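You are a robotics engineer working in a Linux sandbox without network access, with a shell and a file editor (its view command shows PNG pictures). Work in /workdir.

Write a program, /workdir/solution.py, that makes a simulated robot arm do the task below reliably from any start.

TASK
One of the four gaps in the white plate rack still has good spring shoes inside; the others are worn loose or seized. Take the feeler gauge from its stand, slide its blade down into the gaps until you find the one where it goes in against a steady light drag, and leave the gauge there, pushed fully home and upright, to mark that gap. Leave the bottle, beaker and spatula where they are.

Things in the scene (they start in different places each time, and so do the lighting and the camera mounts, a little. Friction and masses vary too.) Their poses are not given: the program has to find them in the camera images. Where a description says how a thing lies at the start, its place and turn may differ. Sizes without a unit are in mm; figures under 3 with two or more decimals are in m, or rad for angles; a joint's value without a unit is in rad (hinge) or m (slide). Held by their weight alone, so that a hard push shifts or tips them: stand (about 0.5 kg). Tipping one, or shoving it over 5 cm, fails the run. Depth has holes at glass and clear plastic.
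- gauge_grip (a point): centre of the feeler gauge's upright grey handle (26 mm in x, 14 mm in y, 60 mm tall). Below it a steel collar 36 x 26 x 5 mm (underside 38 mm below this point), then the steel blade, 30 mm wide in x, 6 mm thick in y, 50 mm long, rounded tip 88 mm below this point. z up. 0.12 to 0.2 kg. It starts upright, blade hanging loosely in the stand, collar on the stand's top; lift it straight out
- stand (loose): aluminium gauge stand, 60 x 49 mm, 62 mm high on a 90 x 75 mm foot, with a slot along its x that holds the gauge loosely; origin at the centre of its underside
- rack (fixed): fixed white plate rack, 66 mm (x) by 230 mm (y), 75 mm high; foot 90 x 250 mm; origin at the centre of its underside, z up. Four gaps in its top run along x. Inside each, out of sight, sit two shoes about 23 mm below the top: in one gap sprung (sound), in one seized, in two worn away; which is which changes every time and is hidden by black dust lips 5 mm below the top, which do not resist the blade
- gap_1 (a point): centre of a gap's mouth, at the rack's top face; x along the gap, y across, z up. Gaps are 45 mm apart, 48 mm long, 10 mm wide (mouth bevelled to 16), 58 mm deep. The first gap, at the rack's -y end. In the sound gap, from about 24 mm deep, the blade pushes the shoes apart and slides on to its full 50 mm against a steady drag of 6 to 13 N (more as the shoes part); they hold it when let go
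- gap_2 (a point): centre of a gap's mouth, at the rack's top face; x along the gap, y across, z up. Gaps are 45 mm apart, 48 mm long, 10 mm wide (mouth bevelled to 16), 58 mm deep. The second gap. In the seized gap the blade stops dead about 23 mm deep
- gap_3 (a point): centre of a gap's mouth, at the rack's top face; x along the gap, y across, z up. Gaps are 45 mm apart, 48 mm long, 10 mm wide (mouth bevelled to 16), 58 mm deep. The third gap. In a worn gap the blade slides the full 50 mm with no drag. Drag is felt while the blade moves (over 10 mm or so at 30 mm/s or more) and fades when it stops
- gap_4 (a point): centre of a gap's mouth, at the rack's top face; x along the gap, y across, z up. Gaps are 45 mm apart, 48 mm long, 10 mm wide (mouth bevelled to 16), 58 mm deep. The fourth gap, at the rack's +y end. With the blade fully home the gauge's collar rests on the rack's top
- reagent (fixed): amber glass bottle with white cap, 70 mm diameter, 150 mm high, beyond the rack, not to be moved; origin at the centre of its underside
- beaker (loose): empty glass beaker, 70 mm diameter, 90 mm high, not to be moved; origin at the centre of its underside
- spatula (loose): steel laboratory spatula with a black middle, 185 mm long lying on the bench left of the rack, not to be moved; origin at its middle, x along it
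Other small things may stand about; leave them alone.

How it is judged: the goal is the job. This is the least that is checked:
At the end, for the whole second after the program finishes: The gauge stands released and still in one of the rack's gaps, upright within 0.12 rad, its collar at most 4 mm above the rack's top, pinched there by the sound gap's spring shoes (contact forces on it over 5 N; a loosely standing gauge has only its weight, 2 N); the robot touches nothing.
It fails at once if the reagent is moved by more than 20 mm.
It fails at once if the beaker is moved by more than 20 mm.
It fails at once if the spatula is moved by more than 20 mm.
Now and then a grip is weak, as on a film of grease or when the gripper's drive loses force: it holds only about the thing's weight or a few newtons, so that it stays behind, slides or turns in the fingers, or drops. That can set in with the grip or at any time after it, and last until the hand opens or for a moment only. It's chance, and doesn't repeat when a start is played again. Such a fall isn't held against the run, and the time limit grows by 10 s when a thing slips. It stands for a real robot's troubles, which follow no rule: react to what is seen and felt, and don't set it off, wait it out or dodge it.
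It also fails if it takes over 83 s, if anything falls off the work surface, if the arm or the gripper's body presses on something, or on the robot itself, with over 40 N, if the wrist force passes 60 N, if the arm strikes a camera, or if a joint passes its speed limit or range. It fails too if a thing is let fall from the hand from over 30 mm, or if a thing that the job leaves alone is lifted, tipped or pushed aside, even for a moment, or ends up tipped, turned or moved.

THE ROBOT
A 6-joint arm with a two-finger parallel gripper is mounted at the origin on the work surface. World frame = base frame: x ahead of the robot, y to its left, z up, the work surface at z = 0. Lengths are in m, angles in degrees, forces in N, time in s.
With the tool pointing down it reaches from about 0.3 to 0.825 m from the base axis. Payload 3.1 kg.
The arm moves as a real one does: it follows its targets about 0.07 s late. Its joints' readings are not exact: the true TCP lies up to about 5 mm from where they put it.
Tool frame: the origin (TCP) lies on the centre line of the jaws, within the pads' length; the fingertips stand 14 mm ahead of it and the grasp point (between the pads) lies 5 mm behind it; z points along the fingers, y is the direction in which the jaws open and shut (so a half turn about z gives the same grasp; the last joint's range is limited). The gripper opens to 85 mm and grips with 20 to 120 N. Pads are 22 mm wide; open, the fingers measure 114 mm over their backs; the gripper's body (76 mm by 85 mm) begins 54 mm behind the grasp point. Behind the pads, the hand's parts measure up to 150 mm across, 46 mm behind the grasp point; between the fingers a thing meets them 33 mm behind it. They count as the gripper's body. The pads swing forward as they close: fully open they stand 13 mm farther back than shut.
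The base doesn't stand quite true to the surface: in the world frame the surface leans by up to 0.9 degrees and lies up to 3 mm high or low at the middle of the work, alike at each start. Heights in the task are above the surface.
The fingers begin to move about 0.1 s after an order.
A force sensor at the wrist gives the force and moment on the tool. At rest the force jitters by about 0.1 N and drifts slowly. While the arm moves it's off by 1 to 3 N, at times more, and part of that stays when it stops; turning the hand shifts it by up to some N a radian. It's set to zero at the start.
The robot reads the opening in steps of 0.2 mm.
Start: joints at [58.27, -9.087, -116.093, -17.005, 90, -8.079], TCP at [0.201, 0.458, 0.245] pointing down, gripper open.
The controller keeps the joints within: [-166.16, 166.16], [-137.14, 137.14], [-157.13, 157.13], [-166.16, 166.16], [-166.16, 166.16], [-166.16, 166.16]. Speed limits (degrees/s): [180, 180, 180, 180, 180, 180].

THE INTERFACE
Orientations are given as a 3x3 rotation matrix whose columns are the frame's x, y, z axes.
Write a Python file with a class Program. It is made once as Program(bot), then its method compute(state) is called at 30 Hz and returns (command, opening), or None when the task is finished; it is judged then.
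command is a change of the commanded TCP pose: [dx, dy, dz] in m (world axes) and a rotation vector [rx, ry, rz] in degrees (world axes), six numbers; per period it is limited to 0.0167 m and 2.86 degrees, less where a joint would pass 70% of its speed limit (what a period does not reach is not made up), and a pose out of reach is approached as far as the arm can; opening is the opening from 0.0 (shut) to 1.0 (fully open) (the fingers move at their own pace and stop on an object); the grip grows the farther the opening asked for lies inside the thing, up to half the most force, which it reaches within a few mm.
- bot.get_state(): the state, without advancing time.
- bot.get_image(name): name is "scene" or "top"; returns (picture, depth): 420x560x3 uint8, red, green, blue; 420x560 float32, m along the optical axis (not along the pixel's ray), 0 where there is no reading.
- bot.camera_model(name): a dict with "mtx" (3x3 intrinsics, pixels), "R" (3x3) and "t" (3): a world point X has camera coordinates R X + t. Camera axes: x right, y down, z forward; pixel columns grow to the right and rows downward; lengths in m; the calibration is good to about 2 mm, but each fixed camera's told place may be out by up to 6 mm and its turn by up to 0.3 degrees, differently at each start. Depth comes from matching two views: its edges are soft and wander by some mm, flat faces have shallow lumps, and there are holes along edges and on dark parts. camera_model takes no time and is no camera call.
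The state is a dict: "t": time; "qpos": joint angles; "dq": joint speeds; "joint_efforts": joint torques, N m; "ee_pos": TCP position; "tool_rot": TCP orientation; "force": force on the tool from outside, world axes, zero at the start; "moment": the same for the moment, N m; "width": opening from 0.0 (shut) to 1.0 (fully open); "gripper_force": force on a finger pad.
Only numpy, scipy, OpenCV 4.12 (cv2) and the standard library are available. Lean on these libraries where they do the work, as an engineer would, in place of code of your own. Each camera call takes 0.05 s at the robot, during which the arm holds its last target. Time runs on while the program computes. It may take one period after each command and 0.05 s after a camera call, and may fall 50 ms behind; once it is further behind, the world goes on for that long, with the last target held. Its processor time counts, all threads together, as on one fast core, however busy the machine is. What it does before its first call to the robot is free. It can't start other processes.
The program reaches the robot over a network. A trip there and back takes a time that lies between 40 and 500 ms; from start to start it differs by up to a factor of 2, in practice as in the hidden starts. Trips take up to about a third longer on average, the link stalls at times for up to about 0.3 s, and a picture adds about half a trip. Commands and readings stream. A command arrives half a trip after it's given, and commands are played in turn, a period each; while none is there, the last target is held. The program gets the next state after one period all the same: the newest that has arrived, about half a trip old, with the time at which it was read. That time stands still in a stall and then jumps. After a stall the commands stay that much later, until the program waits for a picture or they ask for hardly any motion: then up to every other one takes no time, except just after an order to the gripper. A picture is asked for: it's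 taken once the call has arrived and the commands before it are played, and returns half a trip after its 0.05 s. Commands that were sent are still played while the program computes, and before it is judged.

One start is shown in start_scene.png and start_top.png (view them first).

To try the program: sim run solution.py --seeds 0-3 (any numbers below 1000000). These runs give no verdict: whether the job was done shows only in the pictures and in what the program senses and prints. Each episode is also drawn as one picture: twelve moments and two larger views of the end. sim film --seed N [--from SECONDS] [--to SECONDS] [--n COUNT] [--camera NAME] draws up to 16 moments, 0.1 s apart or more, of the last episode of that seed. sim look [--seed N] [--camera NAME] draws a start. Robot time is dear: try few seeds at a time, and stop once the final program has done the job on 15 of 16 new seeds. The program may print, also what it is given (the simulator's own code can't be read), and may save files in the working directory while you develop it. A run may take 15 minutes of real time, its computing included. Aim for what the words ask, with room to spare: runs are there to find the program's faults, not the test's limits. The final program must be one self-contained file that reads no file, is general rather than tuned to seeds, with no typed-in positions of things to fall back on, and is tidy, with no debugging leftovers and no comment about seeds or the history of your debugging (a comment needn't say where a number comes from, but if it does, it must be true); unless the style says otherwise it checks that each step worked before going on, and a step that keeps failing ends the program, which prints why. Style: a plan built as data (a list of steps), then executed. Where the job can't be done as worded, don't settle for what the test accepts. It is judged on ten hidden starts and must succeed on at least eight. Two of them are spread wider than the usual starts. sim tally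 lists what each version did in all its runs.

```bash
cd /workdir; ls -la; sim --help; nproc; python3 -c "import numpy, scipy, cv2; print(numpy.__version__, scipy.__version__)"
```

View /workdir/start_scene.png

View /workdir/start_top.png

```text
total 604
drwxr-xr-x  3 agent agent   4096 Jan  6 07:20 .
drwxr-xr-x 23 root  root    4096 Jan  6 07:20 ..
drwxr-xr-x  2 agent agent   4096 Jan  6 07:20 pics
-rw-r--r--  1 agent agent 336504 Jan  1  1970 start_scene.png
-rw-r--r--  1 agent agent 265408 Jan  1  1970 start_top.png
usage: sim [-h] {run,look,film,tally} ...

positional arguments:
  {run,look,film,tally}

options:
  -h, --help            show this help message and exit
4
2.3.5 1.16.1
```

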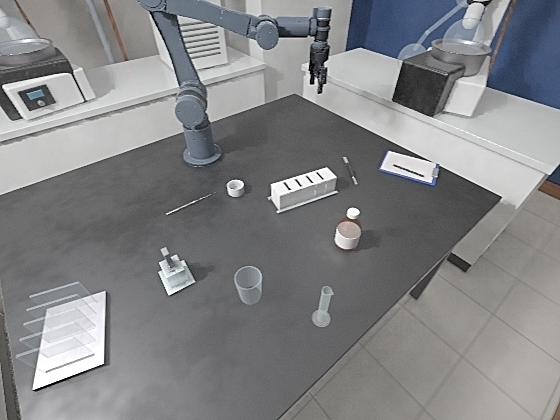

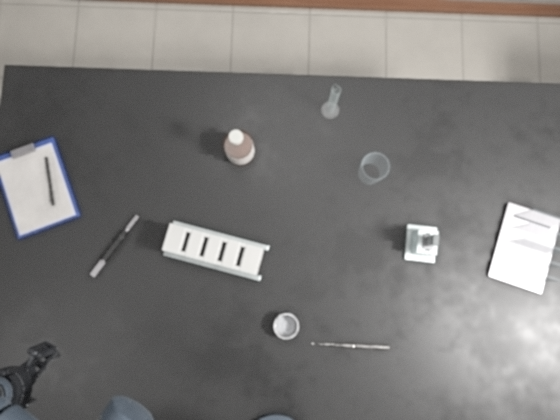

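```bash
cd /workdir; for c in run look film tally; do sim $c --help; done; mkdir -p data; cat > cap.py <<'E'
import numpy as np, pickle, time, os
class Program:
    def __init__(s,bot):
        s.bot=bot
        d={'st':bot.get_state()}
        for n in ('top','scene'):
            d[n+'_m']=bot.camera_model(n)
            d[n]=[]
            for i in range(3):
                d[n].append(bot.get_image(n)); print(n,bot.get_state()['t'])
        k=int(abs(d['top_m']['t'][0])*1e7)
        print(k,d['st'],d['top_m'],d['scene_m'])
        pickle.dump(d,open(f'data/cap_{k}.pkl','wb'))
    def compute(s,st): return None
E
sim run cap.py --seeds 0-5; ls data pics
```

```text
usage: sim run [-h] [--seeds SEEDS] [--film] program

positional arguments:
  program

options:
  -h, --help     show this help message and exit
  --seeds SEEDS
  --film
usage: sim look [-h] [--seed SEED] [--camera CAMERA]

options:
  -h, --help       show this help message and exit
  --seed SEED
  --camera CAMERA
usage: sim film [-h] [--seed SEED] [--from START] [--to STOP] [--n N]
                [--camera CAMERA]

options:
  -h, --help       show this help message and exit
  --seed SEED
  --from START
  --to STOP
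  --n N
  --camera CAMERA
usage: sim tally [-h] [program]

positional arguments:
  program

options:
  -h, --help  show this help message and exit
seed 0: ran (4.73 s)
  peaks (forces smoothed over 0.04 s; joint_speed as a share of its limit): {'wrist_N': 0.04, 'joint_speed': 0.0}
  printed:
    top 0.3833
    top 0.9667
    top 1.5583
    scene 2.0917
    scene 2.6667
    scene 3.2
    60880 {'t': 0.0, 'qpos': array([  58.14643129,   -9.08155869, -116.47382513,  -16.58440978,
             90.05395107,   -8.0814185 ]), 'dq': array([ 0.11788738, -0.06274674, -0.09516639, -0.04535377, -0.01601586,
           -0.00690418]), 'joint_efforts': array([ 1.50723495e-01, -2.31749807e+01,  1.82601486e+01, -4.47803162e+00,
           -4.15470253e-04,  2.55758748e-02]), 'ee_pos': array([0.19937744, 0.45447049, 0.24010924]), 'tool_rot': array([[ 0.40304961,  0.91514103, -0.00824071],
           [ 0.91507367, -0.40312332, -0.01147899],
           [-0.01382692, -0.00291426, -0.99990016]]), 'force': array([0., 0., 0.]), 'moment': array([-3.37365866e-05, -4.74684552e-04,  2.87141622e-04]), 'gripper_force': 0.0, 'width': 1.0007377049180328} {'mtx': array([[483.55411077,   0.        , 288.84750672],
           [  0.        , 483.55411077, 210.26011241],
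           [  0.        ,   0.        ,   1.        ]]), 'R': array([[-0.00734262, -0.99987779,  0.01380181],
           [-0.98779469,  0.00510499, -0.15567783],
           [ 0.15558834, -0.01477644, -0.98771146]]), 't': array([-0.00608802,  0.59549436,  1.13483385])} {'mtx': array([[289.46278321,   0.        , 284.10133155],
           [  0.        , 289.46278321, 210.47299884],
           [  0.        ,   0.        ,   1.        ]]), 'R': array([[ 0.69169428,  0.72217748, -0.00432496],
           [ 0.52752471, -0.50932975, -0.67992712],
           [-0.49323088,  0.46802018, -0.73326694]]), 't': array([-0.40222715, -0.24730398,  1.24082084])}
seed 1: ran (3.61 s)
  peaks (forces smoothed over 0.04 s; joint_speed as a share of its limit): {'wrist_N': 0.04, 'joint_speed': 0.0}
  printed:
    top 0.275
    top 0.6417
    top 1.0167
    scene 1.3917
    scene 1.8083
    scene 2.1917
    165274 {'t': 0.0, 'qpos': array([  58.14768831,   -9.0804067 , -116.47557815,  -16.585661  ,
             90.05430616,   -8.07809363]), 'dq': array([ 0.08824509, -0.041851  , -0.0888442 , -0.02929768,  0.06646938,
            0.03049759]), 'joint_efforts': array([  0.16454805, -23.25857769,  18.29170099,  -4.46856417,
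             0.07003137,   0.05944225]), 'ee_pos': array([0.19936364, 0.45447126, 0.24008717]), 'tool_rot': array([[ 0.40308244,  0.91512639, -0.00826096],
           [ 0.91505879, -0.40315648, -0.01150041],
           [-0.01385479, -0.00292365, -0.99989974]]), 'force': array([0., 0., 0.]), 'moment': array([0.00550186, 0.0036677 , 0.00207316]), 'gripper_force': 0.0, 'width': 1.0007377049180328} {'mtx': array([[483.55411077,   0.        , 288.84750672],
           [  0.        , 483.55411077, 210.26011241],
           [  0.        ,   0.        ,   1.        ]]), 'R': array([[-0.01994099, -0.9997697 ,  0.00793119],
           [-0.98621645,  0.01836617, -0.16443784],
           [ 0.1642543 , -0.01110093, -0.98635556]]), 't': array([0.0165275 , 0.59127549, 1.15318821])} {'mtx': array([[289.46278321,   0.        , 284.10133155],
           [  0.        , 289.46278321, 210.47299884],
           [  0.        ,   0.        ,   1.        ]]), 'R': array([[ 0.71062992,  0.70356454,  0.00143614],
           [ 0.49472466, -0.49823937, -0.71204286],
           [-0.50025256,  0.50670945, -0.70213453]]), 't': array([-0.42019597, -0.22492006,  1.22684251])}
seed 2: ran (4.91 s)
  peaks (forces smoothed over 0.04 s; joint_speed as a share of its limit): {'wrist_N': 0.04, 'joint_speed': 0.0}
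  printed:
    top 0.4
    top 1.0
    top 1.5833
    scene 2.3083
    scene 2.7917
    scene 3.375
    189859 {'t': 0.0, 'qpos': array([  58.14938024,   -9.08036367, -116.47476968,  -16.584527  ,
             90.05293856,   -8.07708517]), 'dq': array([ 0.08289965, -0.06861386, -0.02498144, -0.01204781,  0.04569923,
           -0.03842317]), 'joint_efforts': array([ 1.50952513e-01, -2.33147725e+01,  1.82576572e+01, -4.47930251e+00,
            5.36916020e-03, -4.58461464e-02]), 'ee_pos': array([0.19935478, 0.45447461, 0.24009043]), 'tool_rot': array([[ 0.40307145,  0.91513138, -0.00824374],
           [ 0.91506348, -0.40314531, -0.01151871],
           [-0.01386456, -0.00290068, -0.99989967]]), 'force': array([0., 0., 0.]), 'moment': array([-8.44598527e-05,  7.99300619e-04,  6.02747363e-04]), 'gripper_force': 0.0, 'width': 1.0007377049180328} {'mtx': array([[483.55411077,   0.        , 288.84750672],
           [  0.        , 483.55411077, 210.26011241],
           [  0.        ,   0.        ,   1.        ]]), 'R': array([[ 0.01434009, -0.99912758,  0.03922301],
           [-0.98705568, -0.02041162, -0.15907371],
           [ 0.15973553, -0.03643416, -0.98648726]]), 't': array([-0.01898598,  0.59812985,  1.15947018])} {'mtx': array([[289.46278321,   0.        , 284.10133155],
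           [  0.        , 289.46278321, 210.47299884],
           [  0.        ,   0.        ,   1.        ]]), 'R': array([[ 0.68397764,  0.72915894, -0.02240141],
           [ 0.52448191, -0.51286276, -0.67962528],
           [-0.5070437 ,  0.45309936, -0.73321733]]), 't': array([-0.3959917 , -0.26265117,  1.24533361])}
seed 3: ran (3.68 s)
  peaks (forces smoothed over 0.04 s; joint_speed as a share of its limit): {'wrist_N': 0.04, 'joint_speed': 0.0}
  printed:
    top 0.2917
    top 0.6833
    top 1.0417
    scene 1.4833
    scene 1.8583
    scene 2.2333
    29797 {'t': 0.0, 'qpos': array([  58.14816109,   -9.08058985, -116.47602518,  -16.58466985,
             90.05599797,   -8.07875596]), 'dq': array([ 0.07584041, -0.02799007, -0.04754902, -0.00351505,  0.01125787,
           -0.02835692]), 'joint_efforts': array([ 9.75953701e-02, -2.34091854e+01,  1.82432951e+01, -4.40778059e+00,
            3.54523924e-02, -9.06662089e-03]), 'ee_pos': array([0.19935102, 0.45447087, 0.24008096]), 'tool_rot': array([[ 0.40306418,  0.9151341 , -0.0082975 ],
           [ 0.91506657, -0.40313874, -0.0115035 ],
           [-0.01387229, -0.00295612, -0.99989941]]), 'force': array([0., 0., 0.]), 'moment': array([-0.00433131,  0.0006784 ,  0.00330187]), 'gripper_force': 0.0, 'width': 1.0007377049180328} {'mtx': array([[483.55411077,   0.        , 288.84750672],
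           [  0.        , 483.55411077, 210.26011241],
           [  0.        ,   0.        ,   1.        ]]), 'R': array([[ 0.02325403, -0.99971797,  0.00482049],
           [-0.99128935, -0.02368267, -0.12955519],
           [ 0.12963281, -0.00176582, -0.9915605 ]]), 't': array([0.00297979, 0.57603347, 1.17616144])} {'mtx': array([[289.46278321,   0.        , 284.10133155],
           [  0.        , 289.46278321, 210.47299884],
           [  0.        ,   0.        ,   1.        ]]), 'R': array([[ 0.68791005,  0.72571686, -0.01071448],
           [ 0.52447923, -0.50725205, -0.68382519],
           [-0.50169841,  0.4647907 , -0.72956721]]), 't': array([-0.39822873, -0.26371665,  1.24976212])}
seed 4: ran (4.45 s)
  peaks (forces smoothed over 0.04 s; joint_speed as a share of its limit): {'wrist_N': 0.04, 'joint_speed': 0.0}
  printed:
    top 0.3333
    top 0.9333
    top 1.475
    scene 1.925
    scene 2.4833
    scene 2.95
    29104 {'t': 0.0, 'qpos': array([  58.14798454,   -9.08035378, -116.47512464,  -16.58366193,
             90.05456837,   -8.07884165]), 'dq': array([ 9.17674258e-02, -3.92568234e-02, -6.44324974e-02, -4.66473269e-02,
           -5.85047135e-05,  3.29227265e-03]), 'joint_efforts': array([  0.13983464, -23.36423611,  18.24300951,  -4.45402143,
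            -0.05164382,  -0.03481019]), 'ee_pos': array([0.19935773, 0.45446847, 0.24008389]), 'tool_rot': array([[ 0.40306556,  0.91513365, -0.00827951],
           [ 0.91506582, -0.40313993, -0.01152173],
           [-0.01388173, -0.00293228, -0.99989934]]), 'force': array([0., 0., 0.]), 'moment': array([ 0.00076834, -0.00143705,  0.0067247 ]), 'gripper_force': 0.0, 'width': 1.0007377049180328} {'mtx': array([[483.55411077,   0.        , 288.84750672],
           [  0.        , 483.55411077, 210.26011241],
           [  0.        ,   0.        ,   1.        ]]), 'R': array([[ 0.01190389, -0.99992755, -0.00178453],
           [-0.98603346, -0.01144196, -0.16615385],
           [ 0.16612139,  0.00373749, -0.98609823]]), 't': array([0.00291042, 0.59534259, 1.1552361 ])} {'mtx': array([[289.46278321,   0.        , 284.10133155],
           [  0.        , 289.46278321, 210.47299884],
           [  0.        ,   0.        ,   1.        ]]), 'R': array([[ 0.67802942,  0.73487667, -0.01524394],
           [ 0.51467752, -0.48946621, -0.70393884],
           [-0.52476962,  0.46944553, -0.71009699]]), 't': array([-0.3975605 , -0.21828069,  1.24804153])}
seed 5: ran (3.9 s)
  peaks (forces smoothed over 0.04 s; joint_speed as a share of its limit): {'wrist_N': 0.04, 'joint_speed': 0.0}
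  printed:
    top 0.45
    top 0.8583
    top 1.2667
    scene 1.625
    scene 2.0417
    scene 2.4333
    15340 {'t': 0.0, 'qpos': array([  58.14825579,   -9.08168664, -116.4754515 ,  -16.58658678,
             90.05480716,   -8.08042111]), 'dq': array([ 0.10810002, -0.00416831, -0.07313802, -0.06577233,  0.03293697,
           -0.00757815]), 'joint_efforts': array([  0.14614049, -23.48107767,  18.17915598,  -4.42463823,
            -0.06875415,   0.02975547]), 'ee_pos': array([0.19935971, 0.45447779, 0.24010265]), 'tool_rot': array([[ 0.40303651,  0.91514674, -0.00824679],
           [ 0.91507965, -0.40311024, -0.0114613 ],
           [-0.01381314, -0.00292715, -0.99990031]]), 'force': array([0., 0., 0.]), 'moment': array([-0.00647179, -0.0022762 , -0.00055213]), 'gripper_force': 0.0, 'width': 1.0007377049180328} {'mtx': array([[483.55411077,   0.        , 288.84750672],
           [  0.        , 483.55411077, 210.26011241],
           [  0.        ,   0.        ,   1.        ]]), 'R': array([[-0.0161744 , -0.99945689,  0.02871082],
           [-0.98836472,  0.01163834, -0.15165664],
           [ 0.15124013, -0.03082972, -0.98801617]]), 't': array([0.00153406, 0.58482554, 1.15064435])} {'mtx': array([[289.46278321,   0.        , 284.10133155],
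           [  0.        , 289.46278321, 210.47299884],
           [  0.        ,   0.        ,   1.        ]]), 'R': array([[ 0.69881101,  0.71526911,  0.00729811],
           [ 0.520637  , -0.50160798, -0.69088824],
           [-0.49051023,  0.48659997, -0.72292474]]), 't': array([-0.4164721 , -0.24811962,  1.23718312])}
6 run
data:
cap_15340.pkl
cap_165274.pkl
cap_189859.pkl
cap_29104.pkl
cap_29797.pkl
cap_60880.pkl

pics:
```

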